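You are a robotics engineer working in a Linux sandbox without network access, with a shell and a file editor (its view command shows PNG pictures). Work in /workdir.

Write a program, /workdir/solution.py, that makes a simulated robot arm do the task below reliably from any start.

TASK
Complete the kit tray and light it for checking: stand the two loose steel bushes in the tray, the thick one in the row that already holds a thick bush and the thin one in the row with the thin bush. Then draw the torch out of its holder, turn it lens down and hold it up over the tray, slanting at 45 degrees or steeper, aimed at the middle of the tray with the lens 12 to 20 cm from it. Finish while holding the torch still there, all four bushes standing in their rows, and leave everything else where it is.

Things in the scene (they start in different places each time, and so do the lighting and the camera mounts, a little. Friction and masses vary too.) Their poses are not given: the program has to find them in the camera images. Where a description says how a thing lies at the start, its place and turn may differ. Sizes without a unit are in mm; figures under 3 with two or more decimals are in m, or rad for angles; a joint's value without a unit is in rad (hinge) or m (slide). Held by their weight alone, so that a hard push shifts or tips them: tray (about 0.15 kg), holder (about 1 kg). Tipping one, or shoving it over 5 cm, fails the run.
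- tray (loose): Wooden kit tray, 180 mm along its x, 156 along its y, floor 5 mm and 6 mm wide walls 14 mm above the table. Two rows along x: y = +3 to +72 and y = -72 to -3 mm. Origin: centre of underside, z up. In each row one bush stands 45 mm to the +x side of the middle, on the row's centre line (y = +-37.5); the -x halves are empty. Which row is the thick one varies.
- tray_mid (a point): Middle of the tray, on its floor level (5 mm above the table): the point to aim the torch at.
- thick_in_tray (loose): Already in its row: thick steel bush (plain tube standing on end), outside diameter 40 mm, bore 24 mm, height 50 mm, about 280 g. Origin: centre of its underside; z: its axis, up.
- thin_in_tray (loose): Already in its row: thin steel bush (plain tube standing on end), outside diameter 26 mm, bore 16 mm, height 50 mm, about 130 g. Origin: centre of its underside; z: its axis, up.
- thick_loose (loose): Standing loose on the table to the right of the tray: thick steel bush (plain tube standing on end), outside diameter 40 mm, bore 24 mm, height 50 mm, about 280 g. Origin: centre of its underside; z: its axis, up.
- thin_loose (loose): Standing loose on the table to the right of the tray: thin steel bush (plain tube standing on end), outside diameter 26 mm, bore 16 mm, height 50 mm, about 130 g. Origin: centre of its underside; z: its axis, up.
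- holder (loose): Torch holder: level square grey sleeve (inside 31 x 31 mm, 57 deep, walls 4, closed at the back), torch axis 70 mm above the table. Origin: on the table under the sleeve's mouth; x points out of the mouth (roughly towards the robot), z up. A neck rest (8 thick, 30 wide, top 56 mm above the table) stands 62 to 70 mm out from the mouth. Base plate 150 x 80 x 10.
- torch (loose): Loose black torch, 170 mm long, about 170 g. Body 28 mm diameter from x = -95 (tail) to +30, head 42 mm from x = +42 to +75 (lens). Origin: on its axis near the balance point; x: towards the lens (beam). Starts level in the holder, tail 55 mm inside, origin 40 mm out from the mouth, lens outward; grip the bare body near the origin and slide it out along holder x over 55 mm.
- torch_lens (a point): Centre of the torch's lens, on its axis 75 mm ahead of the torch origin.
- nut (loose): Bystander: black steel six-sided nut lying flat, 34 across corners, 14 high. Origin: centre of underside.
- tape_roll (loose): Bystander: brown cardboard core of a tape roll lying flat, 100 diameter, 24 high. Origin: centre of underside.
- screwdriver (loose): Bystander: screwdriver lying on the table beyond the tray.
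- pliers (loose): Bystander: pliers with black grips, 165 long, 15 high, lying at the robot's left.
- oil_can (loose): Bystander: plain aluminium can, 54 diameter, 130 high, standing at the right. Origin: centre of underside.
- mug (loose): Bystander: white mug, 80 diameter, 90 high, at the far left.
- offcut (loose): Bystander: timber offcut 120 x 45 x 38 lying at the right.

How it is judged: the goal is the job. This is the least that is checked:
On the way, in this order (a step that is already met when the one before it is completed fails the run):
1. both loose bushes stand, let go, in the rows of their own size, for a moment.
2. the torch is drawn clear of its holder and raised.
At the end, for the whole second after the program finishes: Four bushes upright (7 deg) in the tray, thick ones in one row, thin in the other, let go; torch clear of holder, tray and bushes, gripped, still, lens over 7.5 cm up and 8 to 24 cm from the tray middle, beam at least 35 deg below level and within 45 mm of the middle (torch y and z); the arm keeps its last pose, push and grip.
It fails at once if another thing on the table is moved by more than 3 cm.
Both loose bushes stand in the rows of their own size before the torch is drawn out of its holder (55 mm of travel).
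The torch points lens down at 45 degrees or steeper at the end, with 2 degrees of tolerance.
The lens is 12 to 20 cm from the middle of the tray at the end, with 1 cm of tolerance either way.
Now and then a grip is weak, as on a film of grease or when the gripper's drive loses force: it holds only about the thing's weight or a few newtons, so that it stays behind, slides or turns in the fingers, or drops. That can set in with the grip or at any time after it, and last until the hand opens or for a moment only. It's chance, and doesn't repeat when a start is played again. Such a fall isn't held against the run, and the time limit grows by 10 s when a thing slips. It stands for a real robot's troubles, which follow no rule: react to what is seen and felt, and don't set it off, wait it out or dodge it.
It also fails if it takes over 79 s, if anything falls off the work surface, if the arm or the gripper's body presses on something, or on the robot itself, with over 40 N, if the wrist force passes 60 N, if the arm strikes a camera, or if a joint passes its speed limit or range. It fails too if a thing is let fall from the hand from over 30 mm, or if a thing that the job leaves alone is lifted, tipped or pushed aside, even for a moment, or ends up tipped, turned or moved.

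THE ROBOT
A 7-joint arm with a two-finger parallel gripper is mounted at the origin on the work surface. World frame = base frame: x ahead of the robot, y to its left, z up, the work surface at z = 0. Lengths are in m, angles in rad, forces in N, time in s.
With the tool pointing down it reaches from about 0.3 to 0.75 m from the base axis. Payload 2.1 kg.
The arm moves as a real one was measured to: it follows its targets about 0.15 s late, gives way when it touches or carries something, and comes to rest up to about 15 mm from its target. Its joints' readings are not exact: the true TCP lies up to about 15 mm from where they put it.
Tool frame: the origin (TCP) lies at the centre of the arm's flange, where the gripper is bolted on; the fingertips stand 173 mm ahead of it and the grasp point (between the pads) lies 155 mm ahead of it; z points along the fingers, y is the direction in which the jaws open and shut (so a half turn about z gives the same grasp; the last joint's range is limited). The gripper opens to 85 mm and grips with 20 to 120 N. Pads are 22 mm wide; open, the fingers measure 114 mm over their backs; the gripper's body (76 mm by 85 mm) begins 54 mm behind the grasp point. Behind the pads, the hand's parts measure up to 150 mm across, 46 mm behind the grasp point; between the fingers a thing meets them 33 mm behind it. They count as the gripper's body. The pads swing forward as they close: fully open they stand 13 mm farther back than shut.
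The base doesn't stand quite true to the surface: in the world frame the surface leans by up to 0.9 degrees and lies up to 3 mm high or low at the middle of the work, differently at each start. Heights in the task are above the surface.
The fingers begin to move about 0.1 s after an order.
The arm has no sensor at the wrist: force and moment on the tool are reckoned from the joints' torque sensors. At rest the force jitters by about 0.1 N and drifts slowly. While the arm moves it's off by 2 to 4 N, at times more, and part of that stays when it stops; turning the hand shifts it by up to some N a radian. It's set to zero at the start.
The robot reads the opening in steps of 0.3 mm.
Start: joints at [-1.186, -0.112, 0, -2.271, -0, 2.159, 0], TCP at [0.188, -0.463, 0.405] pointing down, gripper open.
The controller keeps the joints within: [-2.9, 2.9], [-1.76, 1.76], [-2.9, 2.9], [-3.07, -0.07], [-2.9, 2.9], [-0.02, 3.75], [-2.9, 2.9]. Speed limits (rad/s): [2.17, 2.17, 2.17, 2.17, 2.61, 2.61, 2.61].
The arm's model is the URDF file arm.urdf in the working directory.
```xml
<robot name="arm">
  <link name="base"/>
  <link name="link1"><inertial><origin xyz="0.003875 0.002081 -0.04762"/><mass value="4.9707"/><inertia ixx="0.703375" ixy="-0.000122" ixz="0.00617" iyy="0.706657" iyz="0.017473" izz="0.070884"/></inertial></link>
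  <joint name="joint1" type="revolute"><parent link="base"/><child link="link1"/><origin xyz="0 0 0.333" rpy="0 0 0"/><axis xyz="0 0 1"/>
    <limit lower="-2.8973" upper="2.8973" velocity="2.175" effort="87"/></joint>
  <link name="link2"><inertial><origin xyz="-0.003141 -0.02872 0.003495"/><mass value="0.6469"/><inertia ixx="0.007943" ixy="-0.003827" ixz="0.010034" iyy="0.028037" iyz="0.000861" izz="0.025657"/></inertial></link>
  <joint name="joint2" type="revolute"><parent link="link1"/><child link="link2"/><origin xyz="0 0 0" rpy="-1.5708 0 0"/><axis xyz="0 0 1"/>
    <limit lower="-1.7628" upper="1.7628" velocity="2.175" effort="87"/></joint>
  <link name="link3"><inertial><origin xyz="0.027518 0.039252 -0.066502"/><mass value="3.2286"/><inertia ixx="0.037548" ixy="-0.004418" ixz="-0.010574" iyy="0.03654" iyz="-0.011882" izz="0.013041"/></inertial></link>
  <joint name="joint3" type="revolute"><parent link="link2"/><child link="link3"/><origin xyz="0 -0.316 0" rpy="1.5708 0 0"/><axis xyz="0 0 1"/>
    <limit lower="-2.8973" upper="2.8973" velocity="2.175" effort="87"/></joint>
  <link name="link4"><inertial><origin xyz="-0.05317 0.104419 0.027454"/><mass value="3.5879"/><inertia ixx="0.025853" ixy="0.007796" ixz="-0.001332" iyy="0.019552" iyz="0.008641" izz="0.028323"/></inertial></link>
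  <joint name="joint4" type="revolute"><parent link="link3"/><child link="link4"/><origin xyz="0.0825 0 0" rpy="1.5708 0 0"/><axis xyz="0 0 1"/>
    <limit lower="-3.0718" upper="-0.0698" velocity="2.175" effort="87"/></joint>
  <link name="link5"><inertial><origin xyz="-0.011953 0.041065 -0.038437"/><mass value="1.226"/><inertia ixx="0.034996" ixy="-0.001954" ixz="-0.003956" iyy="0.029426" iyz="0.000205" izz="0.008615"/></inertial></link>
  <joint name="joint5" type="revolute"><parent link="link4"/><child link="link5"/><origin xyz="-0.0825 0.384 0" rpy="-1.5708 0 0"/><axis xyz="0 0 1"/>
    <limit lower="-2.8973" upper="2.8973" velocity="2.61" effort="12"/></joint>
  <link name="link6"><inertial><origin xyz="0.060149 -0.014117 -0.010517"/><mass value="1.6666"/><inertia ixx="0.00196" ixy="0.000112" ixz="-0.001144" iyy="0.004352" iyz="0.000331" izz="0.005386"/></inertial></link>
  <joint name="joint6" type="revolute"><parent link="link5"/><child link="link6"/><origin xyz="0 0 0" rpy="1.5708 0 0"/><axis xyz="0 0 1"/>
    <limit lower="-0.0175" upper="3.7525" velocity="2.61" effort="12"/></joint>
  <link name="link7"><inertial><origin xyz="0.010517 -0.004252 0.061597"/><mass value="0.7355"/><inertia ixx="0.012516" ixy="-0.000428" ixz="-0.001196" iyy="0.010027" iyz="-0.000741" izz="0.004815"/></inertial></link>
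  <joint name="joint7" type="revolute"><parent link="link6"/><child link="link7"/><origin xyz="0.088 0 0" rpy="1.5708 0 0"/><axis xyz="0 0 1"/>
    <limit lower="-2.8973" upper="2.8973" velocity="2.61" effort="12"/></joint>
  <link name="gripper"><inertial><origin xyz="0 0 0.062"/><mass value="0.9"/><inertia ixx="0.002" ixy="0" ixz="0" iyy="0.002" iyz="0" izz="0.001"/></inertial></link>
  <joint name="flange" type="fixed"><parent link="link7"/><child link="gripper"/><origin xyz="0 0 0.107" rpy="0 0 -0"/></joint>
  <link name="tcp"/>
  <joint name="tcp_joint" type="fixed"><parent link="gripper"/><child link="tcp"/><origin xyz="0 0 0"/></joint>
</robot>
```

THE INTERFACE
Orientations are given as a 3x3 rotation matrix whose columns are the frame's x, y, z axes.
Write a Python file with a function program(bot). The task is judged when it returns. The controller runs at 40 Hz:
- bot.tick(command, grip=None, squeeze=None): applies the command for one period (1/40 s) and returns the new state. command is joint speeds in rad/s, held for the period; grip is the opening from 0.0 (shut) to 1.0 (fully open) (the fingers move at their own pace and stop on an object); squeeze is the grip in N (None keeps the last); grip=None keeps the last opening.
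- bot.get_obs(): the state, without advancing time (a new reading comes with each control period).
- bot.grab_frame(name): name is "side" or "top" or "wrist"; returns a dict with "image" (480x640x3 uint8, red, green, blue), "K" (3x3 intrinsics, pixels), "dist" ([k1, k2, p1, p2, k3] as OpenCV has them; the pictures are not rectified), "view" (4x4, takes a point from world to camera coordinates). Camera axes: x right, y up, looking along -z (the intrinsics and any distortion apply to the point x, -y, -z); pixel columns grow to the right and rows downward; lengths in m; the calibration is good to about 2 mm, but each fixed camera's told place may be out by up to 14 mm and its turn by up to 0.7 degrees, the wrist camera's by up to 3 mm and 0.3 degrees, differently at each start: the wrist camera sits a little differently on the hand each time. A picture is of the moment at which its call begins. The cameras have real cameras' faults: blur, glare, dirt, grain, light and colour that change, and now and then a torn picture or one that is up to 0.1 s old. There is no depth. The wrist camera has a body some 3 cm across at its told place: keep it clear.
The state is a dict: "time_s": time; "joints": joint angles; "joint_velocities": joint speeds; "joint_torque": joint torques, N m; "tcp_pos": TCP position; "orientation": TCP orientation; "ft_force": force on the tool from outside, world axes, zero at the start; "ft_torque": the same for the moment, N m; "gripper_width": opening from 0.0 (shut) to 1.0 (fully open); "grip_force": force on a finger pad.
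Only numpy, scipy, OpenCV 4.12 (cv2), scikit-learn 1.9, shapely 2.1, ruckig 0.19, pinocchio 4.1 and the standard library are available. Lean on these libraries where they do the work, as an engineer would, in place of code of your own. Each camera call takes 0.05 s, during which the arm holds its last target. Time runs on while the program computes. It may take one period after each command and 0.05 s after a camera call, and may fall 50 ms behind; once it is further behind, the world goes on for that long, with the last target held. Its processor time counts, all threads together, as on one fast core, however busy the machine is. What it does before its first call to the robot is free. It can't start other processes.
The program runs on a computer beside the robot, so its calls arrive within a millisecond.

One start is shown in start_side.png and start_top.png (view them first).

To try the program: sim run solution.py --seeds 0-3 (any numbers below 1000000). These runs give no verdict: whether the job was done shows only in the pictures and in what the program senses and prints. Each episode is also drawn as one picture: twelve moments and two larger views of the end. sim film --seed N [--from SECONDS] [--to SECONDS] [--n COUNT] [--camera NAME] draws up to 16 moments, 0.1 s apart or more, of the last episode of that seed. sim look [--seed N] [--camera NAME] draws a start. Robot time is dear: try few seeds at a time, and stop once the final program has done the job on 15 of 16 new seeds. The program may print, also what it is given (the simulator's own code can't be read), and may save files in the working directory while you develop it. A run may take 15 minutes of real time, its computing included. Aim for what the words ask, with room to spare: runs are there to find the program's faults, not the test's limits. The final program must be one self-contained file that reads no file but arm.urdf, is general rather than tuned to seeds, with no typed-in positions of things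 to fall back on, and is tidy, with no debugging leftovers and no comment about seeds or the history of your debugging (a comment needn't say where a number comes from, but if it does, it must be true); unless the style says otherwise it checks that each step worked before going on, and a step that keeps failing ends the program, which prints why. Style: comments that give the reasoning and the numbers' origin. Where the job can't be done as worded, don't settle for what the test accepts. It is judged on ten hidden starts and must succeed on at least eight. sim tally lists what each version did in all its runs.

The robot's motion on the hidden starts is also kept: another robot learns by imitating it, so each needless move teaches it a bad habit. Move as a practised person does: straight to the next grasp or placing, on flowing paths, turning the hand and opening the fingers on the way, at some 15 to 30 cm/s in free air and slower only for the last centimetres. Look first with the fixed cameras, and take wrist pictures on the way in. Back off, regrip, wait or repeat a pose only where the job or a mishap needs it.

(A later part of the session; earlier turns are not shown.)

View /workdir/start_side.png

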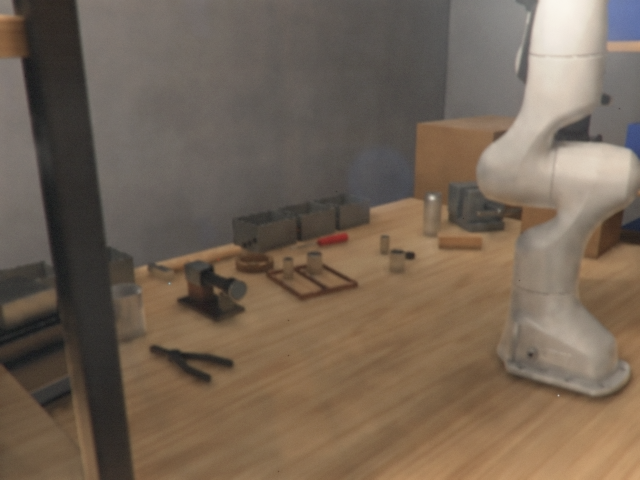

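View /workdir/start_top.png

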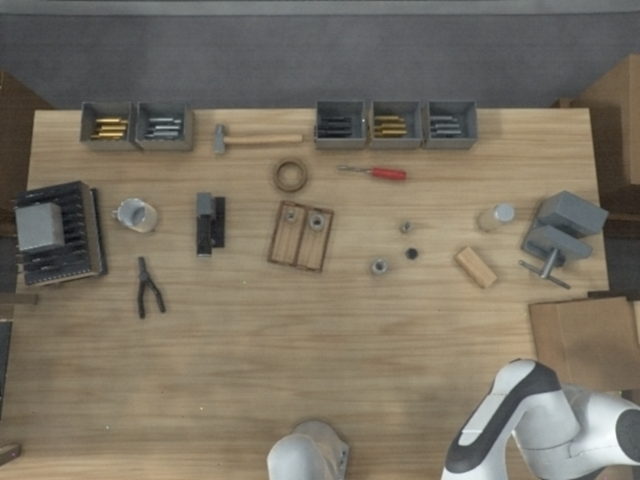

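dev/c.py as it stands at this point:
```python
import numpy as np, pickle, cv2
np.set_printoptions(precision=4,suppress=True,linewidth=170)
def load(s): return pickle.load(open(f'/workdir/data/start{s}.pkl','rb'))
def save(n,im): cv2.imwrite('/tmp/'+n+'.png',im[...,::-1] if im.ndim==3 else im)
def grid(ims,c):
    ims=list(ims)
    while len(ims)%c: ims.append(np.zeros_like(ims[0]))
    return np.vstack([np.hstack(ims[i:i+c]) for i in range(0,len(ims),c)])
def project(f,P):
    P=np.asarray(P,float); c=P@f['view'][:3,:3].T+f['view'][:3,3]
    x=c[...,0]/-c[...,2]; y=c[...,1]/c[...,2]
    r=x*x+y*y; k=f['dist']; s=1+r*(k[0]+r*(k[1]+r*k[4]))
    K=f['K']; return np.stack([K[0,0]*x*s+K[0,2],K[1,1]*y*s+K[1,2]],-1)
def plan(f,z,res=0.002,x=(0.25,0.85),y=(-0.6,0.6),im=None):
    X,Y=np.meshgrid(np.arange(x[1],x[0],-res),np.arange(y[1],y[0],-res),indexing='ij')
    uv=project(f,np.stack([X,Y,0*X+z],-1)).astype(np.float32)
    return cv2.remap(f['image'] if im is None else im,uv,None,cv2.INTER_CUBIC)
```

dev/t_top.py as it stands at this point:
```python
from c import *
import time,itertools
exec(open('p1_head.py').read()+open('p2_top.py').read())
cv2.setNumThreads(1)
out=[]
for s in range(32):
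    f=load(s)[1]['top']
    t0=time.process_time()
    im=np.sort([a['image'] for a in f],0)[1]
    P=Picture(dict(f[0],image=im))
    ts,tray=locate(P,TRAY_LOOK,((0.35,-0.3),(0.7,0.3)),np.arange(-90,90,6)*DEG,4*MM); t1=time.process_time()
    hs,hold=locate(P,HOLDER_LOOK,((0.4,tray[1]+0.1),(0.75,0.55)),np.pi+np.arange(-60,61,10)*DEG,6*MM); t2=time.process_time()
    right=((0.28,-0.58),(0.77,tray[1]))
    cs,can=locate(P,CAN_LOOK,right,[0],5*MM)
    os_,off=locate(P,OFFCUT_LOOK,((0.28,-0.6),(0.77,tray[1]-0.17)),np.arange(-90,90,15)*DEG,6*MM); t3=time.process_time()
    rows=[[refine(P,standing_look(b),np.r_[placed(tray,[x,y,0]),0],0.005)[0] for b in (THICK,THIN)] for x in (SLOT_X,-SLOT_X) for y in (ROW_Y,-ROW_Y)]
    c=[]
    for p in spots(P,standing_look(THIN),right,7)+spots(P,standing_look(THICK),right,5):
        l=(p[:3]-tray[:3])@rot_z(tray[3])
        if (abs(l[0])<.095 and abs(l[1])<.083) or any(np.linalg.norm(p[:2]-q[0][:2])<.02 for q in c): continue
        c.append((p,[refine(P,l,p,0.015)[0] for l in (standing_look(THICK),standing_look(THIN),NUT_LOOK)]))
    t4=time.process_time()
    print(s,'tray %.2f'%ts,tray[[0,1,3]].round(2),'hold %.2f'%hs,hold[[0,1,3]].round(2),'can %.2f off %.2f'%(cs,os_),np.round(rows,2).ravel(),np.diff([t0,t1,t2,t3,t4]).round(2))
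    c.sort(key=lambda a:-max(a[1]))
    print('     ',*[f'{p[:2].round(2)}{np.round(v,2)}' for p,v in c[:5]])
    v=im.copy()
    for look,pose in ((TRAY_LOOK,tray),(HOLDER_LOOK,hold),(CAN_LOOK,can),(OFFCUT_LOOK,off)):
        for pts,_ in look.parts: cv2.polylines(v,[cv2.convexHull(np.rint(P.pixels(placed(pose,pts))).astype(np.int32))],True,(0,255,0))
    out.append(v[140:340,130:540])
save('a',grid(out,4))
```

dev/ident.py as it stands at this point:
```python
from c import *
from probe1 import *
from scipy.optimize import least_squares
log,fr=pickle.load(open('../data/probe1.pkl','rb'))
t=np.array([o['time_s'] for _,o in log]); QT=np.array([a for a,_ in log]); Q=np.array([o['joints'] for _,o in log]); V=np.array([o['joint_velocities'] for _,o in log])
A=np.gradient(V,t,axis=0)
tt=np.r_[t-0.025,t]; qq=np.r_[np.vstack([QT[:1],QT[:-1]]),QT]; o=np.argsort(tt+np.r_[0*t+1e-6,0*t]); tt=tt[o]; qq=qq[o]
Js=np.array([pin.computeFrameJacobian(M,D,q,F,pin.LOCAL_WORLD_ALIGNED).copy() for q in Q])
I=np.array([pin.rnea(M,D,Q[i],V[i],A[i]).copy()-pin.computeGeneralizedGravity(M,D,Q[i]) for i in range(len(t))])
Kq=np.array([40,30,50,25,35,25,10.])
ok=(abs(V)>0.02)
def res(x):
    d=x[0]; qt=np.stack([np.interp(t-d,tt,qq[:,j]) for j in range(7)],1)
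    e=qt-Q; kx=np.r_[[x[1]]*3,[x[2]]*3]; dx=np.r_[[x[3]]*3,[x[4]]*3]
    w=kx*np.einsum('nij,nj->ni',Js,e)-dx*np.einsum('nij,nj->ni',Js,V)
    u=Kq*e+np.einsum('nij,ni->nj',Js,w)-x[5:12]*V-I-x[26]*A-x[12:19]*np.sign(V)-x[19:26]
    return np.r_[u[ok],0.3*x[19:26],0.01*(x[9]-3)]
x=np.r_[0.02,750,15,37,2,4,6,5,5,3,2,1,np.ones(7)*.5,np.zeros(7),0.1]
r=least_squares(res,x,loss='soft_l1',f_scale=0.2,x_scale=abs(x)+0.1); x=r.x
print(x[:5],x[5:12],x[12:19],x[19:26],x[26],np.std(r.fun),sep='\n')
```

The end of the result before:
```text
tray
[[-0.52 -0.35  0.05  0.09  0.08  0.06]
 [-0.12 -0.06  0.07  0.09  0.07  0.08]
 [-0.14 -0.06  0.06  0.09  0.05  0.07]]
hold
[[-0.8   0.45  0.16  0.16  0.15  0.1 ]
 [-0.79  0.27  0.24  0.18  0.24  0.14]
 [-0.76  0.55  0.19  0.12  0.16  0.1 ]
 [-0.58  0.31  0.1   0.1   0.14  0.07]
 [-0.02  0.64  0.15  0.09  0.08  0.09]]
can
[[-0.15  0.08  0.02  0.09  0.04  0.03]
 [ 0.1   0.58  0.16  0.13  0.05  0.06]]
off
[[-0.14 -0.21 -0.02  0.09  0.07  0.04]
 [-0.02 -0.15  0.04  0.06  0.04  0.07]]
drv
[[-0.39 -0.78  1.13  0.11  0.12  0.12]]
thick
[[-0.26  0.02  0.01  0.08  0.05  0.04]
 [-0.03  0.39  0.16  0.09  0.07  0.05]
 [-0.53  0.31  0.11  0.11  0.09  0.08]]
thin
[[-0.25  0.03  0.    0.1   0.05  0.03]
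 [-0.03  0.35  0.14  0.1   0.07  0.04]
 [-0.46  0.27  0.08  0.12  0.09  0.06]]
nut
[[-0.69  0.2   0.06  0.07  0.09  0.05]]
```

```bash
cd /workdir/dev; cat > p4_arm.py <<'E'
# ---------------------------------------------------------------- the arm

GRASP_POINT, FINGERTIP, MAX_OPENING = 155 * MM, 18 * MM, 85 * MM
JOINT_LOW = np.array([-2.9, -1.76, -2.9, -3.07, -2.9, -0.02, -2.9])
JOINT_HIGH = np.array([2.9, 1.76, 2.9, -0.07, 2.9, 3.75, 2.9])


def hand_rotation(yaw, pitch):
    """Hand pointing down with its x (away from the camera) along `yaw`, then swung by `pitch`
    about the jaws' axis so that the fingers point towards that side."""
    return rot_z(yaw) @ pin.rpy.rpyToMatrix(np.pi, -float(pitch), 0.0)


class Axes:
    """Jerk-limited motion of some coordinates, whose goal may change on the way."""

    def __init__(self, start):
        self.goal = np.array(start, float)
        self.path, self.began, self.ends = None, 0.0, 0.0

    def at(self, t):
        """Position, velocity and acceleration."""
        if self.path is None or t >= self.ends:
            return np.array([self.goal, 0 * self.goal, 0 * self.goal])
        return np.array(self.path.at_time(max(t - self.began, 0)))

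    def go(self, t, goal, speed, acceleration):
        n = len(self.goal)
        order, path = ruckig.InputParameter(n), ruckig.Trajectory(n)
        order.current_position, order.current_velocity, order.current_acceleration = self.at(t)
        order.target_position = goal
        order.max_velocity, order.max_acceleration = speed, acceleration
        order.max_jerk = np.multiply(acceleration, 6)
        order.synchronization = ruckig.Synchronization.Phase
        ruckig.Ruckig(n).calculate(order, path)
        self.goal, self.path = np.array(goal, float), path
        self.began, self.ends = t, t + path.duration
        return self


class Arm:
    """Leads the grasp point and the hand's yaw and pitch along smooth paths.

    Fitting a recorded run showed the arm to follow its targets after a dead time through springs
    and dampers at the joints and at the flange, against dry friction. The targets are set ahead
    of the path by what that model says it will lag; feedback takes out the rest.
    """
    DEAD_TIME = 0.07
    JOINT_SPRING = np.diag([40.0, 30, 50, 25, 35, 25, 10])
    JOINT_DAMPER = np.diag([4.8, 6.5, 4.3, 5.2, 3.0, 1.9, 0.9])
    FLANGE_SPRING = np.diag([690.0] * 3 + [12.0] * 3)
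    FLANGE_DAMPER = np.diag([33.0] * 3 + [1.8] * 3)
    FRICTION = np.array([0.8, 1.2, 0.7, 0.9, 0.5, 0.8, 0.4])
    KP, KI = 1.0, 4.0
    FF = 0.8
    V0 = 0.04

    def __init__(self, bot, model):
        self.bot, self.model, self.data = bot, model, model.createData()
        self.flange = model.getFrameId("tcp")
        self.obs = bot.get_obs()
        self.q = self.obs["joints"].copy()          # the joints on the path
        self.target = self.q.copy()                 # the controller's target: the commands' sum
        self.t = 0.0                                # the path's clock
        self.history = deque([(-1.0, self.q)], maxlen=12)
        self.trim, self.drag = np.zeros(7), np.zeros(7)
        self.grip, self.squeeze, self.load = 1.0, SQUEEZE, 0.0
        self.yielding = False
        self.watch = None                           # called after each step; may raise Slip
        x = self.obs["orientation"][:, 0]
        self.flat = Axes([*self.point[:2], np.arctan2(x[1], x[0]), 0.0])
        self.lift = Axes([self.point[2]])

    @property
    def point(self):
        """The grasp point, by the joints' readings."""
        return self.obs["tcp_pos"] + GRASP_POINT * self.obs["orientation"][:, 2]

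    @property
    def opening(self):
        return self.obs["gripper_width"] * MAX_OPENING

    def open_to(self, opening):
        self.grip = float(np.clip(opening / MAX_OPENING, 0, 1))

    def planned(self, t):
        """(x, y, z, yaw, pitch) on the path."""
        return np.insert(self.flat.at(t)[0], 2, self.lift.at(t)[0, 0])

    def left(self):
        """Seconds until the path ends."""
        return max(self.flat.ends, self.lift.ends) - self.t

    def kinematics(self, q):
        """Grasp point, hand rotation, and the Jacobians of grasp point and flange."""
        flange = pin.computeFrameJacobian(self.model, self.data, q, self.flange,
                                          pin.LOCAL_WORLD_ALIGNED)
        frame = pin.updateFramePlacement(self.model, self.data, self.flange)
        reach = GRASP_POINT * frame.rotation[:, 2]
        grasp = np.r_[flange[:3] - pin.skew(reach) @ flange[3:], flange[3:]]
        return frame.translation + reach, frame.rotation.copy(), grasp, flange

    @staticmethod
    def inverse(jacobian):
        return jacobian.T @ np.linalg.inv(jacobian @ jacobian.T + 1e-4 * np.eye(6))

    def solve(self, q, pose):
        """Joints for a pose near q. The spare freedom is spent on keeping the elbow up."""
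        rotation = hand_rotation(*pose[3:])
        for _ in range(3):
            p, r, jacobian, _ = self.kinematics(q)
            error = np.r_[pose[:3] - p, pin.log3(rotation @ r.T)]
            spare = np.zeros(7)
            spare[2] = -min(1.0, 2 * np.linalg.norm(error)) * q[2]
            q = q + spare + self.inverse(jacobian) @ (error - jacobian @ spare)
        return q

    def step(self, idle=0.0):
        """One control period; `idle` is how long the target will then be held."""
        obs = self.bot.get_obs()
        self.t += min(obs["time_s"] - self.obs["time_s"], 3 * DT)
        times, joints = zip(*self.history)
        due = [np.interp(self.t - self.DEAD_TIME, times, j) for j in np.transpose(joints)]

        ahead = self.t + DT + idle / 2
        q = self.q = self.solve(self.q, self.planned(ahead))
        self.history.append((ahead, q))
        before, after = (self.solve(q, self.planned(ahead + s)) for s in (-2 * DT, 2 * DT))
        speed = (after - before) / (4 * DT)
        acceleration = (after - 2 * q + before) / (2 * DT) ** 2

        _, _, grasp, flange = self.kinematics(q)
        error = self.inverse(grasp) @ grasp @ (due - obs["joints"])
        if not self.yielding:
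            self.trim = np.clip(self.trim + self.KI * DT * error, -0.05, 0.05)
        self.drag += 0.4 * (self.FF * self.FRICTION * np.tanh(speed / self.V0)
                            + grasp[2] * 9.81 * self.load - self.drag)
        torque = ((self.JOINT_DAMPER + flange.T @ self.FLANGE_DAMPER @ flange) @ speed + self.drag
                  + pin.crba(self.model, self.data, q) @ acceleration)
        spring = self.JOINT_SPRING + flange.T @ self.FLANGE_SPRING @ flange
        target = q + np.linalg.solve(spring, torque) + self.trim + self.KP * error
        target = np.clip(target, JOINT_LOW + 0.04, JOINT_HIGH - 0.04)
        command = np.clip((target - self.target) / DT, -2.0, 2.0)
        self.target = self.target + command * DT
        self.obs = self.bot.tick(command, grip=self.grip, squeeze=self.squeeze)
        self.t += DT
        if self.watch:
            self.watch()

    def run(self, until, limit=10.0):
        """Follow the path until a condition holds; False if `limit` seconds pass first."""
        deadline = self.t + limit
        while not until():
            if self.t >= deadline:
                return False
            self.step()
        return True

    def look(self):
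        """A wrist frame. The target is first set to suit the 50 ms for which it will be held."""
        self.step(idle=2 * DT)
        return self.bot.grab_frame("wrist")


E
cat > fakebot.py <<'E'
import numpy as np, pinocchio as pin
class Fake:
    """my own rough arm model, from the fit, for tuning without robot time"""
    def __init__(s,seed=0):
        r=np.random.default_rng(seed); s.M=pin.buildModelFromUrdf('arm.urdf'); s.D=s.M.createData(); s.F=s.M.getFrameId('tcp')
        s.q=np.array([-1.186,-0.112,0,-2.271,0,2.159,0]); s.v=np.zeros(7); s.t=0; s.qt=s.q.copy(); s.buf=[s.q.copy()]*int(r.uniform(.055,.085)/.0025)
        s.fc=np.array([0.8,1.25,0.73,0.93,0.5,0.85,0.42])*r.uniform(.6,1.5,7); s.m=r.uniform(-.2,.2); s.log=[]
    def adv(s,cmd,n):
        h=.0025
        for i in range(n):
            s.qt=s.qt+cmd*h; s.buf.append(s.qt); qt=s.buf.pop(0)
            J=pin.computeFrameJacobian(s.M,s.D,s.q,s.F,pin.LOCAL_WORLD_ALIGNED)
            K=np.diag([40,30,50,25,35,25,10.])+J.T@np.diag([690.]*3+[12]*3)@J; Dm=np.diag([4.8,6.5,4.3,5.2,3,1.9,.9])+J.T@np.diag([33.]*3+[1.8]*3)@J
            Mm=pin.crba(s.M,s.D,s.q)+.09*np.eye(7)
            A=Mm+h*Dm; b=Mm@s.v+h*(K@(qt-s.q)-J[2]*9.81*s.m)
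            v=s.v.copy()
            for it in range(4):
                for j in range(7):
                    x=b[j]-A[j]@v+A[j,j]*v[j]; v[j]=np.sign(x)*max(abs(x)-h*s.fc[j],0)/A[j,j]
            s.v=v; s.q=s.q+h*v; s.t+=h
    def get_obs(s):
        pin.framesForwardKinematics(s.M,s.D,s.q); T=s.D.oMf[s.F]
        return dict(time_s=s.t,joints=s.q.copy(),joint_velocities=s.v.copy(),tcp_pos=T.translation.copy(),orientation=T.rotation.copy(),gripper_width=1)
    def tick(s,c,grip=None,squeeze=None): s.adv(c,10); s.log.append(c); return s.get_obs()
    def grab_frame(s,n): s.adv(np.zeros(7),20)
E
cat > t_arm.py <<'E'
from c import *
import ruckig,time
from fakebot import Fake
SQUEEZE=50
exec(open('p1_head.py').read()+open('p4_arm.py').read())
def trial(seed):
    b=Fake(seed); a=Arm(b,pin.buildModelFromUrdf('arm.urdf')); E=[]
    def w():
        p=a.planned(a.t-a.DEAD_TIME); E.append(np.r_[(a.point-p[:3])*1e3,pin.log3(a.obs['orientation']@hand_rotation(*p[3:]).T)/DEG])
    a.watch=w; out=[]
    for g in ([.55,.3,.3,0],[.45,-.3,-.6,0],[.6,.28,-.3,0]):
        a.lift.go(a.t,[.2],[.2],[.7]); a.flat.go(a.t,g,[.28,.28,1.2,1],[.6,.6,2.5,2.5]); a.run(lambda:a.left()<.4)
        a.lift.go(a.t,[.08],[.14],[.6])
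        for i in range(4): a.look(); a.step(); a.step();a.step()
        a.run(lambda:a.left()<-.1); e1=E[-1]; a.run(lambda:a.left()<-.4); e2=E[-1]
        n=len(E); a.flat.go(a.t,np.array(g)-[.07*np.cos(g[2]),.07*np.sin(g[2]),0,0],[.1,.1,1.2,1],[.4,.4,2.5,2.5]); a.run(lambda:a.left()<0)
        e3=abs(np.array(E[n:])).max(0)
        out.append([np.linalg.norm(e[s]) for e in (e1,e2,e3) for s in (slice(0,3),slice(3,6))])
    return np.r_[np.mean(out,0),abs(np.array(E))[:,:3].max(),np.abs(np.diff(b.log,axis=0)).mean()]
for kp,ki,ff,v0 in [(0,0,0,.04),(1,4,0,.04),(0,0,.8,.04),(0,3,.8,.04),(.5,3,.8,.04),(1,4,.8,.04),(1,4,.8,.02),(1,6,.6,.02),(1.5,6,.8,.04),(1,2,.8,.04)]:
    Arm.KP,Arm.KI,Arm.FF,Arm.V0=kp,ki,ff,v0
    print(kp,ki,ff,v0,np.mean([trial(s) for s in range(3)],0).round(2))
E
time python3 t_arm.py
```

```text
0 0 0 0.04 [4.46 1.52 4.44 1.51 4.87 1.97 7.52 0.01]
1 4 0 0.04 [149.62   9.8  134.06  10.01 254.1   18.34 363.6    0.24]
0 0 0.8 0.04 [1.89 0.65 1.89 0.65 2.91 0.97 4.76 0.02]
0 3 0.8 0.04 [0.8  0.17 0.75 0.16 3.59 0.67 5.83 0.02]
0.5 3 0.8 0.04 [0.85 0.2  0.7  0.17 2.64 0.6  4.23 0.02]
1 4 0.8 0.04 [116.54   8.44 126.83  10.17 258.19  18.38 366.51   0.25]
1 4 0.8 0.02 [123.32   7.69 112.42   8.42 254.51  18.32 363.38   0.24]
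1 6 0.6 0.02 [190.38  14.89 199.37  15.36 331.74  28.   360.02   0.31]
1.5 6 0.8 0.04 [210.82  19.42 249.59  21.11 473.12  34.75 391.55   0.32]
1 2 0.8 0.04 [ 98.56   4.96  71.08   5.45 154.52  10.63 335.46   0.16]

real	0m23.897s
user	0m24.023s
sys	0m0.090s
```

```bash
cd /workdir/dev; sed -i 's/KP, KI = 1.0, 4.0/KP, KI = 0.3, 2.5/' p4_arm.py
cat > p3_wrist.py <<'E'
# ---------------------------------------------------------------- close up, from the wrist camera

# An edge is rows of (point, direction along it, tone change expected on crossing it, may be
# hidden). Seen with the direction pointing right, the change is that of going up the picture,
# so an outline drawn anticlockwise from above takes its face's tone less the surroundings'.
BLUER, DARKER, REDDER, ANY = (0, 1, 0), (-1, 0, 0), (-0.7, -0.7, 0), (0, 0, 0)
Outline = namedtuple("Outline", "edges hiders")
Fix = namedtuple("Fix", "pose support rotation")


def edge(points, change, low=False, closed=False):
    along = np.roll(points, -1, 0) - np.roll(points, 1, 0) if closed else np.gradient(points, axis=0)
    along /= np.linalg.norm(along, axis=1, keepdims=True)
    return np.c_[points, along, np.tile([*change, low], (len(points), 1))]


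def line(a, b, change, low=False, spacing=4):
    """A straight edge between points given in mm, stopping short of its corners."""
    n = max(int(np.linalg.norm(np.subtract(b, a)) / spacing), 2)
    return edge(np.linspace(a, b, n + 2)[1:-1] * MM, change, low)


def rectangle(x0, x1, y0, y1, z, change, low=False, spacing=4):
    corners = [(x0, y0, z), (x1, y0, z), (x1, y1, z), (x0, y1, z)]
    return np.concatenate([line(corners[i - 1], corners[i], change, low, spacing) for i in range(4)])


def rod_sides(eye, radius, x0, x1, z, change, spacing=3):
    """The two silhouette lines of a cylinder along x; sizes in mm, the eye in m."""
    dy, dz = eye[1] / MM, eye[2] / MM - z
    towards, half = np.arctan2(dz, dy), np.arccos(radius / np.hypot(dy, dz))
    (ya, za), (yb, zb) = [(radius * np.cos(a), z + radius * np.sin(a))
                          for a in (towards + half, towards - half)]
    return np.r_[line((x0, ya, za), (x1, ya, za), change, spacing=spacing),
                 line((x1, yb, zb), (x0, yb, zb), change, spacing=spacing)]


def rod_rim(eye, radius, x, z, change):
    """The half of a cylinder's rim that faces the eye, as the outline of its +x end."""
    a = np.arctan2(eye[2] / MM - z, eye[1] / MM) + np.linspace(1.1, -1.1, 14)
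    return edge(np.c_[np.full(len(a), x), radius * np.cos(a), z + radius * np.sin(a)] * MM, change)


def standing_outline(bush):
    rings = np.r_[edge(disc(bush.radius, BUSH_HEIGHT, 48), BLUER, closed=True),
                  edge(disc(bush.bore, BUSH_HEIGHT, 32), (-0.6, -0.6, 0), closed=True)]
    return lambda eye: Outline(rings, [])


def tray_outline(eye):
    walls = [rectangle(-90, 90, -78, 78, 14, REDDER, True, 9)]
    walls += [rectangle(-84, 84, y, y + 69, 14, np.negative(REDDER), True, 9) for y in (-72, 3)]
    bushes = [post(THICK.radius + 2 * MM, BUSH_HEIGHT) + (SLOT_X, y, TRAY_FLOOR)
              for y in (-ROW_Y, ROW_Y)]
    return Outline(np.concatenate(walls), bushes)


def holder_outline(eye):
    """About the torch's origin, so that the fit is best where the fingers go."""
    edges = [rectangle(-101, -40, -19.5, 19.5, 21, (0.3, 0.8, 0), spacing=3),
             rectangle(PLATE[0], PLATE[1], -40, 40, -60, DARKER, True, 6),
             rod_sides(eye, 21, 44, 68, 0, DARKER, 2), rod_sides(eye, 14, -25, 20, 0, ANY, 5),
             rod_rim(eye, 21, LENS_END, 0, DARKER)]
    hiders = [rod(23 * MM, 0.03, 0.077, 0), rod(16 * MM, -0.05, 0.04, 0),
              box(-103, -38, -22, 22, -60, 23)]
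    return Outline(np.concatenate(edges), hiders)

PLATE=[-110,40]
LENS_END=75

class WristPicture(Picture):
    """A wrist frame, with what the hand hides blanked out."""

    def __init__(self, frame, obs, held=()):
        super().__init__(frame)
        self.tones = cv2.GaussianBlur(self.tones, (0, 0), 1.0)
        self.clear = np.zeros(self.tones.shape[:2], np.uint8)
        self.clear[4:-4, 4:-4] = 1
        # The finger links as generous boxes in the flange's frame, drawn round them in a picture.
        half = obs["gripper_width"] * 42.5
        tip = 174 - 13 * obs["gripper_width"] ** 3
        parts = [box(-20, 20, -45, 45, 60, 100)]
        for side in (-1, 1):
            parts += [box(-13, 13, side * (half - 2), side * (half + 17), 110, tip),
                      box(-21, 21, side * max(half - 20, 0), side * (half + 30), 85, tip - 36)]
        for part in parts:
            self.blank(self.clear, part @ obs["orientation"].T + obs["tcp_pos"])
        for part in held:
            self.blank(self.clear, part)

    def blank(self, mask, points):
        corners = np.clip(self.pixels(points), -2000, 2000).astype(np.int32)
        cv2.fillConvexPoly(mask, cv2.convexHull(corners), 0)

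    def seen(self, outline, position, rotation):
        """The visible edge points in the world, their pixels, pixel normals and tone changes."""
        edges, hiders = outline((self.eye - position) @ rotation)
        points = edges[:, :3] @ rotation.T + position
        at = self.pixels(points)
        along = self.pixels(points + MM * edges[:, 3:6] @ rotation.T) - at
        normal = np.c_[along[:, 1], -along[:, 0]] / np.linalg.norm(along, axis=1, keepdims=True)
        open_view = self.clear.copy()
        for part in hiders:
            self.blank(open_view, part @ rotation.T + position)
        u, v = np.clip(np.rint(at), 0, (639, 479)).astype(int).T
        ok = np.where(edges[:, 9] > 0, open_view[v, u], self.clear[v, u]) > 0
        return points[ok], at[ok], normal[ok], edges[ok, 6:9].astype(np.float32)

    def shifts(self, points, at):
        """How each pixel moves as its point moves: N x 2 x 3."""
        return (self.pixels(points[:, None] + MM * np.eye(3)) - at[:, None]).transpose(0, 2, 1) / MM

    def contrast(self, at, normal, change, gap):
        """0..1 for an edge at each of N x M pixels; a change the wrong way counts for little."""
        reach = gap * normal[:, None]
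        step = sample(self.tones, at + reach) - sample(self.tones, at - reach)
        size = np.sqrt(np.einsum("nmc,nmc->nm", step, step))
        return 0.5 * (size + np.einsum("nmc,nc->nm", step, change))

    def search(self, outline, pose, reach):
        """The pose shifted sideways, up to `reach`, to where most edges meet contrast."""
        points, at, normal, change = self.seen(outline, pose[:3], rot_z(pose[3]))
        if len(points) < 30:
            return pose
        some = slice(None, None, -(-len(points) // 90))
        ticks = np.arange(-reach, reach + MM, 2 * MM)
        grid = np.stack(np.meshgrid(ticks, ticks, [0]), -1).reshape(-1, 3)
        moved = at[some, None] + grid @ self.shifts(points[some], at[some]).transpose(0, 2, 1)
        strength = self.contrast(moved, normal[some], change[some], 3.5)
        return pose + np.r_[grid[np.tanh(strength / 0.25).mean(0).argmax()], 0]

    def fit(self, outline, pose, freedom):
        """Pull the outline onto the picture's edges by robust least squares.

        `freedom` is how far each of x, y, z and the turns about them may be expected to stray.
        Returns None if too little is in view. Support is the share of edge points that match.
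        """
        position, rotation, moved = pose[:3].copy(), rot_z(pose[3]), np.zeros(6)
        stiffness = 1 / np.square(freedom)
        for span in (10, 7, 4, 3):
            points, at, normal, change = self.seen(outline, position, rotation)
            if len(points) < 30:
                return None
            offsets = np.arange(-span, span + 0.1, 0.5)
            strength = self.contrast(at[:, None] + offsets[:, None] * normal[:, None],
                                     normal, change, 1.5)
            peak = (strength * (1 - 0.5 * (offsets / span) ** 2)).argmax(1)
            near = np.clip(peak[:, None] + np.arange(-3, 4), 0, len(offsets) - 1)
            height = np.take_along_axis(strength, near, 1)
            mass = (height - height.min(1, keepdims=True)) ** 2 + 1e-9
            miss = (mass * offsets[near]).sum(1) / mass.sum(1)
            trust = np.tanh(height.max(1) / 0.12) ** 2
            push = np.einsum("ni,nij->nj", normal, self.shifts(points, at))
            jacobian = np.c_[push, np.cross(points - position, push)]
            step = np.zeros(6)
            for _ in range(5):
                weight = trust / (1 + ((miss - jacobian @ step) / (span / 4)) ** 2) ** 2
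                # Neighbouring edge points err alike, so each counts as good to only 2 pixels.
                weighted = jacobian.T * weight / 2 ** 2
                step = np.linalg.solve(weighted @ jacobian + np.diag(stiffness),
                                       weighted @ miss - stiffness * moved)
            position, rotation, moved = position + step[:3], pin.exp3(step[3:]) @ rotation, moved + step
        support = np.mean(trust * (abs(miss - jacobian @ step) < 1.5))
        self.dbg = (at + miss[:, None] * normal, weight, miss - jacobian @ step, points)
        return Fix(np.r_[position, pose[3] + moved[5]], support, rotation)


E
cat > t_wrist.py <<'E'
from c import *
import time
exec(open('p1_head.py').read()+open('p2_top.py').read()+open('p3_wrist.py').read())
cv2.setNumThreads(1)
log,fr=pickle.load(open('../data/probe1.pkl','rb'))
out=[]
def t(i,ol,pose,free,reach=0.03):
    o,f,_=fr[i]; t0=time.process_time(); P=WristPicture(f,o); p=P.search(ol,np.array(pose),reach); x=P.fit(ol,p,free); dt=time.process_time()-t0
    v=f['image'].copy(); v[P.clear==0]//=2
    if x:
        print(i,p,x.pose,'%.2f'%x.support,(pin.rpy.matrixToRpy(x.rotation)/DEG).round(1),'%.3f'%dt)
        for a in P.seen(ol,x.pose[:3],x.rotation)[1]: cv2.circle(v,tuple(np.rint(a*16).astype(int)),16,(0,255,0),-1,shift=4)
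    out.append(v); return P,x
B=[.03,.03,.015,1e-4,1e-4,1e-4]; H=[.03,.03,.015,.012,.012,.06]
for i in (2,3,4,5,6): t(i,standing_outline(THICK),[.528,-.344,0,0],B)
t(10,standing_outline(THIN),[.66,-.21,0,0],B)
for i in (7,8,9): t(i,tray_outline,[.55,-.11,0,-.29],H)
for i in (13,14,15,16):
    P,x=t(i,holder_outline,np.r_[placed(np.array([.59,.3,0,2.84]),TORCH_IN_HOLDER),2.84],H)
    if i in(14,15):
        l=((P.dbg[3]-x.pose[:3])@x.rotation*1000).round(1)
        for k in np.unique(l[:,2].round()):
            m=l[:,2].round()==k; print('   z',k,P.dbg[2][m].round(1))
save('a',grid(out[:6],3)); save('b',grid(out[7:],3))
E
python3 t_wrist.py
```

```text
3 [ 0.53  -0.362  0.     0.   ] [ 0.5283 -0.3607  0.0047  0.    ] 0.50 [0. 0. 0.] 0.007
4 [ 0.53  -0.362  0.     0.   ] [ 0.5312 -0.3624 -0.0027 -0.    ] 0.64 [-0. -0. -0.] 0.008
5 [ 0.532 -0.36   0.     0.   ] [ 0.5318 -0.3621 -0.0011 -0.    ] 0.52 [-0. -0. -0.] 0.007
6 [ 0.532 -0.36   0.     0.   ] [ 0.5319 -0.362  -0.0013 -0.    ] 0.46 [-0. -0. -0.] 0.007
10 [ 0.67  -0.216  0.     0.   ] [ 0.6709 -0.2173 -0.0027 -0.    ] 0.57 [-0.  0. -0.] 0.007
7 [ 0.554 -0.122  0.    -0.29 ] [ 0.5541 -0.1218  0.0003 -0.2766] 0.23 [  0.    0.  -15.8] 0.011
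8 [ 0.554 -0.118  0.    -0.29 ] [ 0.5548 -0.119   0.0004 -0.2828] 0.20 [  0.1   0.  -16.2] 0.010
9 [ 0.554 -0.116  0.    -0.29 ] [ 0.5551 -0.1188 -0.0052 -0.2794] 0.62 [ -0.2  -0.1 -16. ] 0.010
13 [0.5598 0.3059 0.07   2.84  ] [0.5611 0.3085 0.0626 2.8377] 0.43 [  0.1  -0.  162.6] 0.011
14 [0.5638 0.3039 0.07   2.84  ] [0.5614 0.3035 0.0767 2.8719] 0.68 [ -0.2  -0.2 164.5] 0.014
   z -60.0 [-0.4 -0.6 -1.6 -1.5 -1.3 -1.5 -1.7 -1.5 -1.3 -1.2 -1.1 -1.2 -1.2 -1.3 -1.  -0.9 -0.8 -0.9 -1.  -1.  -0.7 -0.6 -0.4 -0.6 -0.6 -0.5 -2.9 -3.  -0.4 -0.3  0.  -0.2 -0.1
 -0.1 -0.3 -0.2 -0.5 -0.5 -0.2 -0.2 -0.1 -0.1 -0.  -0.1  0.  -0.3 -0.4 -0.3  0.1  0.1  0.3  0.1  0. ]
   z -0.0 [-2.3  2.9  2.9  2.7  2.7  2.5  2.5  2.5  2.5  2.5  2.4  2.4  0.2 -0.5 -0.5 -0.4 -0.5 -0.4 -0.4 -0.3 -0.9]
   z 2.0 [ 0.8 -1.6 -1.7 -1.7 -1.8 -1.8 -1.8 -1.8 -1.6]
   z 4.0 [-0.2 -0.3 -0.3 -0.2 -0.3 -0.3 -0.1  0.1  1.4  1.9  2.1  2.9]
   z 8.0 [0.2]
   z 11.0 [0.7]
   z 12.0 [0.2]
   z 14.0 [0.1 0.5]
   z 17.0 [0.1 0.2]
   z 19.0 [0.1 0. ]
   z 20.0 [-0. -0.]
   z 21.0 [-0.1 -0.1  0.2  0.2  0.2  0.3  0.3  0.7  0.8  0.8  0.8  0.8  0.8  0.7  0.6  1.   0.6 -0.8 -1.5 -1.8 -1.9 -1.4  0.9  1.   0.4 -1.6 -1.5 -1.5 -1.4 -1.3 -1.2 -1.2 -1.
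 -2.8 -2.8 -2.8 -2.8 -2.8 -2.8 -2.8 -2.8 -2.8 -2.8 -2.8 -2.7 -2.7 -2.3 -2.1 -2.1 -2.1 -2.1 -2.1 -1.9 -1.4 -1.2 -1.  -1.  -1.  -0.6 -0.3 -0.   0.4  0.3 -0.  -0.1 -0.1
 -0.1 -0.1 -0.2]
15 [0.5598 0.3039 0.07   2.84  ] [0.5598 0.3028 0.0717 2.8744] 0.62 [ -0.1   0.1 164.7] 0.011
   z -60.0 [-3.3 -3.3 -3.2 -3.2 -3.1 -3.1 -3.1 -2.9 -2.9 -2.9 -2.8 -2.8 -2.6 -2.3 -2.7 -2.4 -2.  -2.5 -0.2  0.2  0.1  0.1 -0.1 -0.1 -0.2 -0.   0.1  0.1  0.1 -0.2 -0.2  0.1  0.
  0.   0.  -0.1  0.   0.2  0.2]
   z -1.0 [-2.2 -2.6 -2.6 -2.6 -2.6 -2.8 -2.9 -2.5 -0.8]
   z -0.0 [ 1.3  0.6  0.5  0.2  0.1  0.2 -0.  -0.  -0.  -0.1 -0.2 -0.2]
   z 3.0 [-0.7 -2.   2.2  2.5  2.2  2.2  2.2  2.7  2.4]
   z 5.0 [-0.1  0.4 -0.2  0.2  0.5  0.1 -0.3 -0.3  1.3  1.3  1.3  1.8]
   z 7.0 [0.5]
   z 10.0 [0.3]
   z 12.0 [0.9]
   z 13.0 [0.1]
   z 14.0 [0.7]
   z 16.0 [-0.]
   z 17.0 [0.5]
   z 18.0 [-0.1]
   z 19.0 [-0.3  0.1]
   z 20.0 [-0.4 -0.3]
   z 21.0 [-4.3 -4.3 -1.7 -0.2 -0.2 -0.3  0.1  0.1  0.4  0.2  0.1  0.   3.2  3.3 -1.9 -0.8 -1.  -1.3 -0.4 -0.4]
16 [0.5518 0.3039 0.07   2.84  ] [0.5536 0.3042 0.0715 2.87  ] 0.71 [ -0.2  -0.  164.4] 0.013
```

```bash
cd /workdir/dev; python3 - <<'E'
from c import *
a=cv2.imread('/tmp/a.png'); b=cv2.imread('/tmp/b.png')
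up=lambda x,k:cv2.resize(x,None,fx=k,fy=k,interpolation=cv2.INTER_CUBIC)
r1=np.hstack([up(b[480+60:480+460,170:390],2.5),up(b[480+60:480+460,640+170:640+390],2.5),up(a[480+60:480+460,130:350],2.5)])
cv2.imwrite('/tmp/c.png',np.vstack([r1,up(b[:480],1650/1920)]))
E
```

View /tmp/c.png

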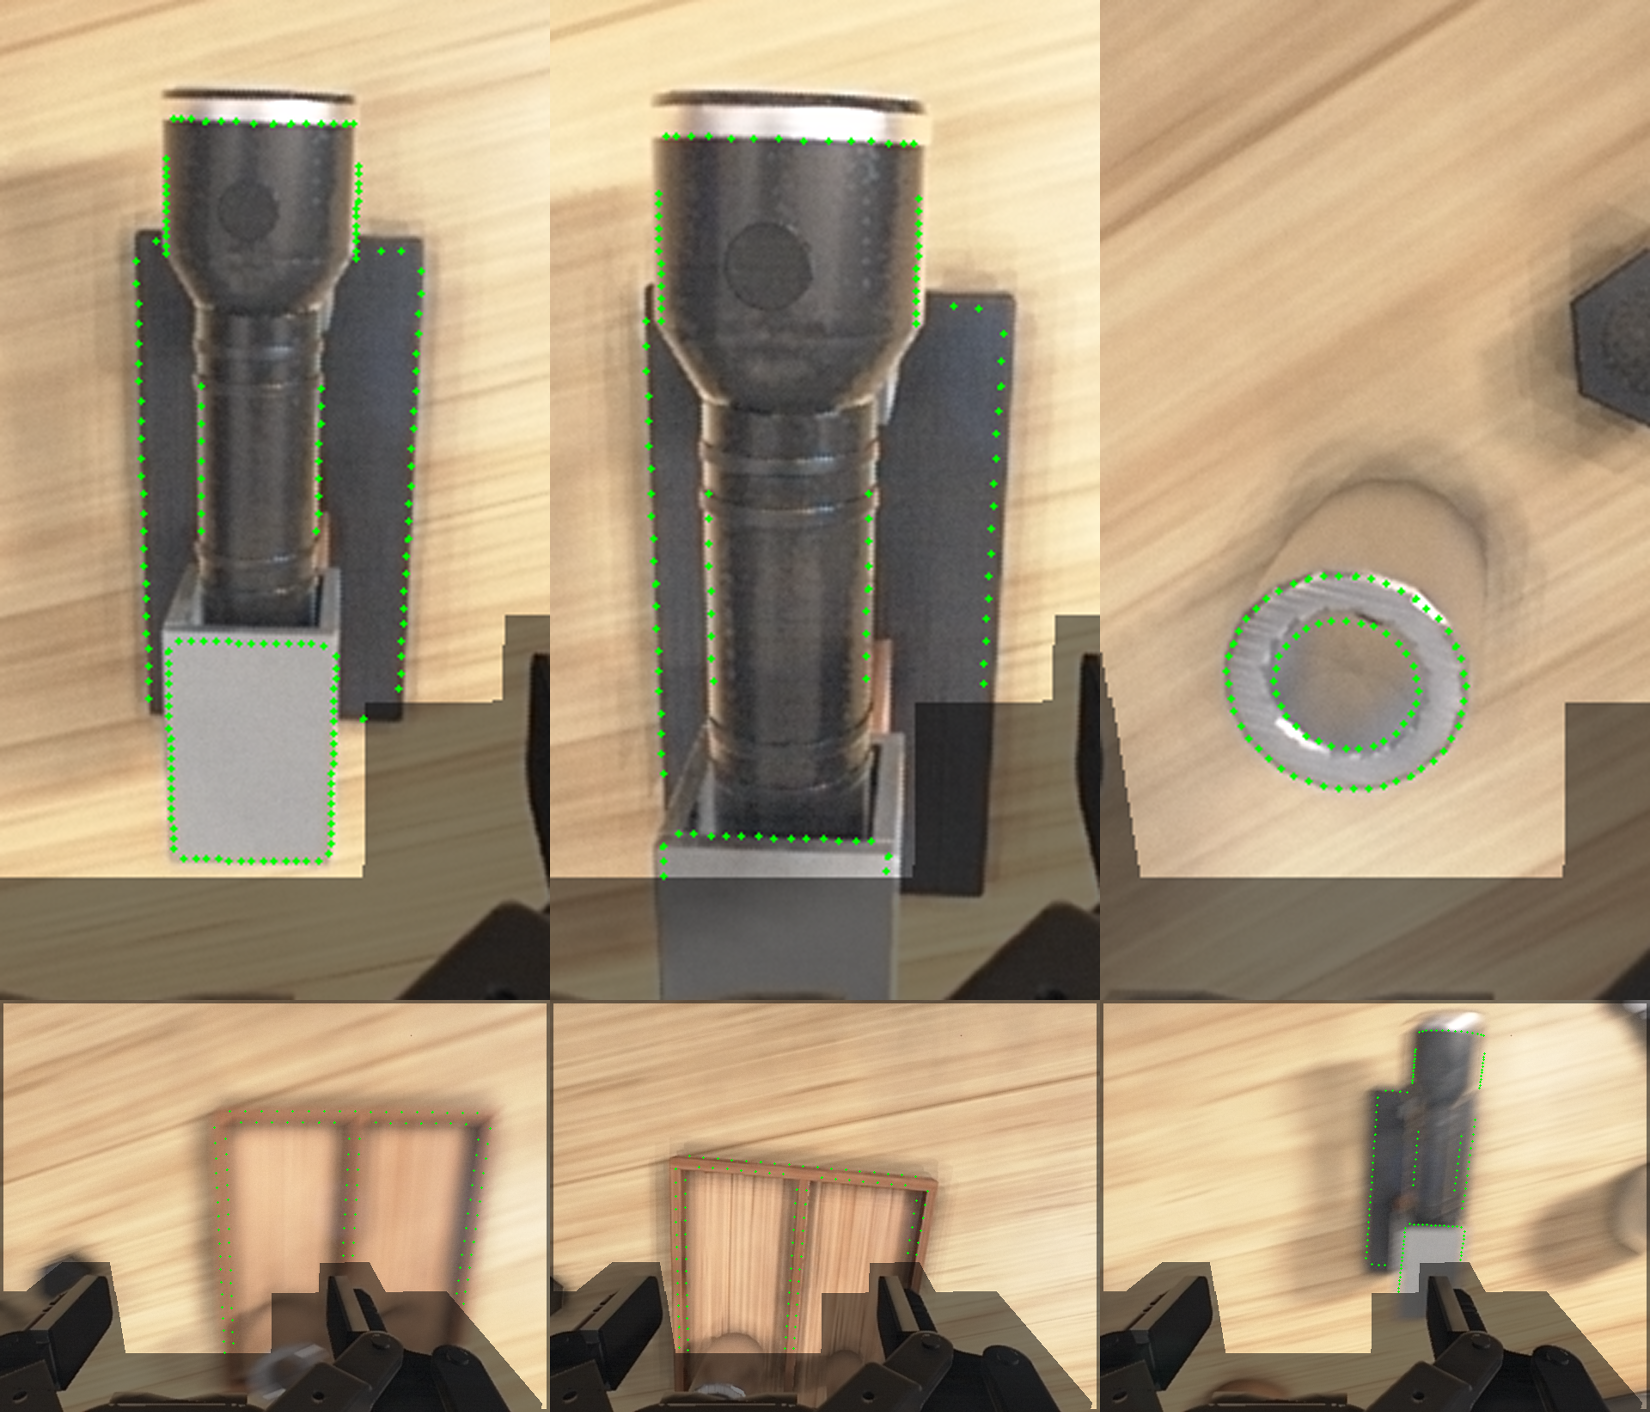

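```bash
cd /workdir/dev; python3 - <<'E'
s=open('p3_wrist.py').read()
a=s.index("        # The finger links as"); b=s.index("        for part in parts:")
s=s[:a]+'''        # Palm, fingers and their links in the flange's frame, sized from the wrist pictures.
        half = obs["gripper_width"] * 42.5
        tip = 174 - 13 * obs["gripper_width"] ** 3
        parts = [box(-30, 30, -42, 42, 60, 82)]
        for side in (-1, 1):
            parts += [box(-13, 13, side * (half - 3), side * (half + 17), 105, tip),
                      np.r_[box(-21, 21, side * 5, side * 70, 60, 72),
                            box(-21, 21, side * (half - 3), side * (half + 34), 100, tip - 42)]]
'''+s[b:]
open('p3_wrist.py','w').write(s)
E
cat > t_meas.py <<'E'
from c import *
exec(open('p1_head.py').read()+open('p2_top.py').read()+open('p3_wrist.py').read())
log,fr=pickle.load(open('../data/probe1.pkl','rb'))
# corner pixels read off the zoomed pictures (crop origin 180,70 / 180,80, zoom 3)
from scipy.optimize import least_squares
def px(k,x,y): return np.array([180+(x-600*k+.5)/3-.5,70+10*k+(y+.5)/3-.5])
obs=[(0,'m',1,165,726),(0,'m',-1,377,729),(0,'b',1,174,1002),(0,'b',-1,367,1005),(0,'pf',1,133,246),(0,'pf',-1,478,254),(0,'pb',1,149,828),(0,'pb',-1,452,836),
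     (1,'m',1,697,951),(1,'m',-1,994,961),(1,'pf',-1,1129,294),(1,'pb',-1,1089,1017),(1,'pf',1,684,282),(0,'lo',-1,379,653),(1,'lo',-1,994,821)]
def res(x):
    pose=x[:4]; L,pf,pb,top=x[4:8]; r=[]
    for k,n,s,u,v in obs:
        p={'m':(0,19.5*s,top),'lo':(0,19.5*s,top-39),'b':(-L,19.5*s,top),'pf':(pf,40*s,10),'pb':(pb,40*s,10)}[n]
        r+=list(project(fr[14+k][1],placed(pose,np.array(p)*MM))-px(k,u,v))
    return np.array(r)
for sg in (1,-1):
    obs=[(k,n,-s,u,v) for k,n,s,u,v in obs]
    r=least_squares(res,[.6,.293,0,2.87,61,80,-70,91],x_scale=[.001,.001,.001,.01,1,1,1,1]); print(r.x,r.cost)
    if r.cost<100: pose=r.x[:4]; print(r.fun.round(1))
for k,vs in ((0,(75,86,116)),(1,(50,68,107))):
  for v in vs:
    u=(280,855)[k]
    print(k,v,least_squares(lambda x:project(fr[14+k][1],placed(pose,np.array([x[0],x[1],91])*MM))-px(k,u,v),[100,0]).x-[40,0])
ims=[]
for s in range(8):
    o,f=load(s); f=f['wrist'][0]; v=cv2.resize(f['image'],None,fx=4,fy=4,interpolation=cv2.INTER_CUBIC)
    for y in (-42.5,42.5):
        P=np.array([[-11,y,125],[-11,y,160],[11,y,160],[11,y,125]])*MM@o['orientation'].T+o['tcp_pos']
        cv2.polylines(v,[np.rint(project(f,P)*4+1.5).astype(np.int32)],True,(0,255,0))
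    ims.append(np.hstack([v[1220:1820,200:560],v[1220:1820,1480:1800]]))
save('a',cv2.resize(grid(ims,3)[:1200],None,fx=.9,fy=.9))
E
python3 t_meas.py
```

View /tmp/a.png

```text
[ 4.8614e+06 -2.0735e+06 -1.4578e+07  2.9686e+00  1.8458e+09  3.3876e+09 -4.7034e+09  5.7489e+09] 23917.50994229838
[  0.5953   0.2949   0.0085   2.8741  63.3312  79.5152 -74.0614  92.8672] 19.955758761536362
[ 1.8 -0.9  0.2 -0.   1.7 -0.2  0.8  0.2 -0.1 -1.5  0.5 -0.4  0.4 -0.2 -0.7 -0.4  1.3  1.4 -2.5  2.  -0.5  1.4 -1.8  0.3 -0.4  0.1  0.1 -2.7 -0.2 -1.2]
0 75 [76.4931 -0.2805]
0 86 [74.7659 -0.2968]
0 116 [70.0201 -0.3408]
1 50 [77.6062 -1.2302]
1 68 [75.6622 -1.2443]
1 107 [71.4109 -1.274 ]
```

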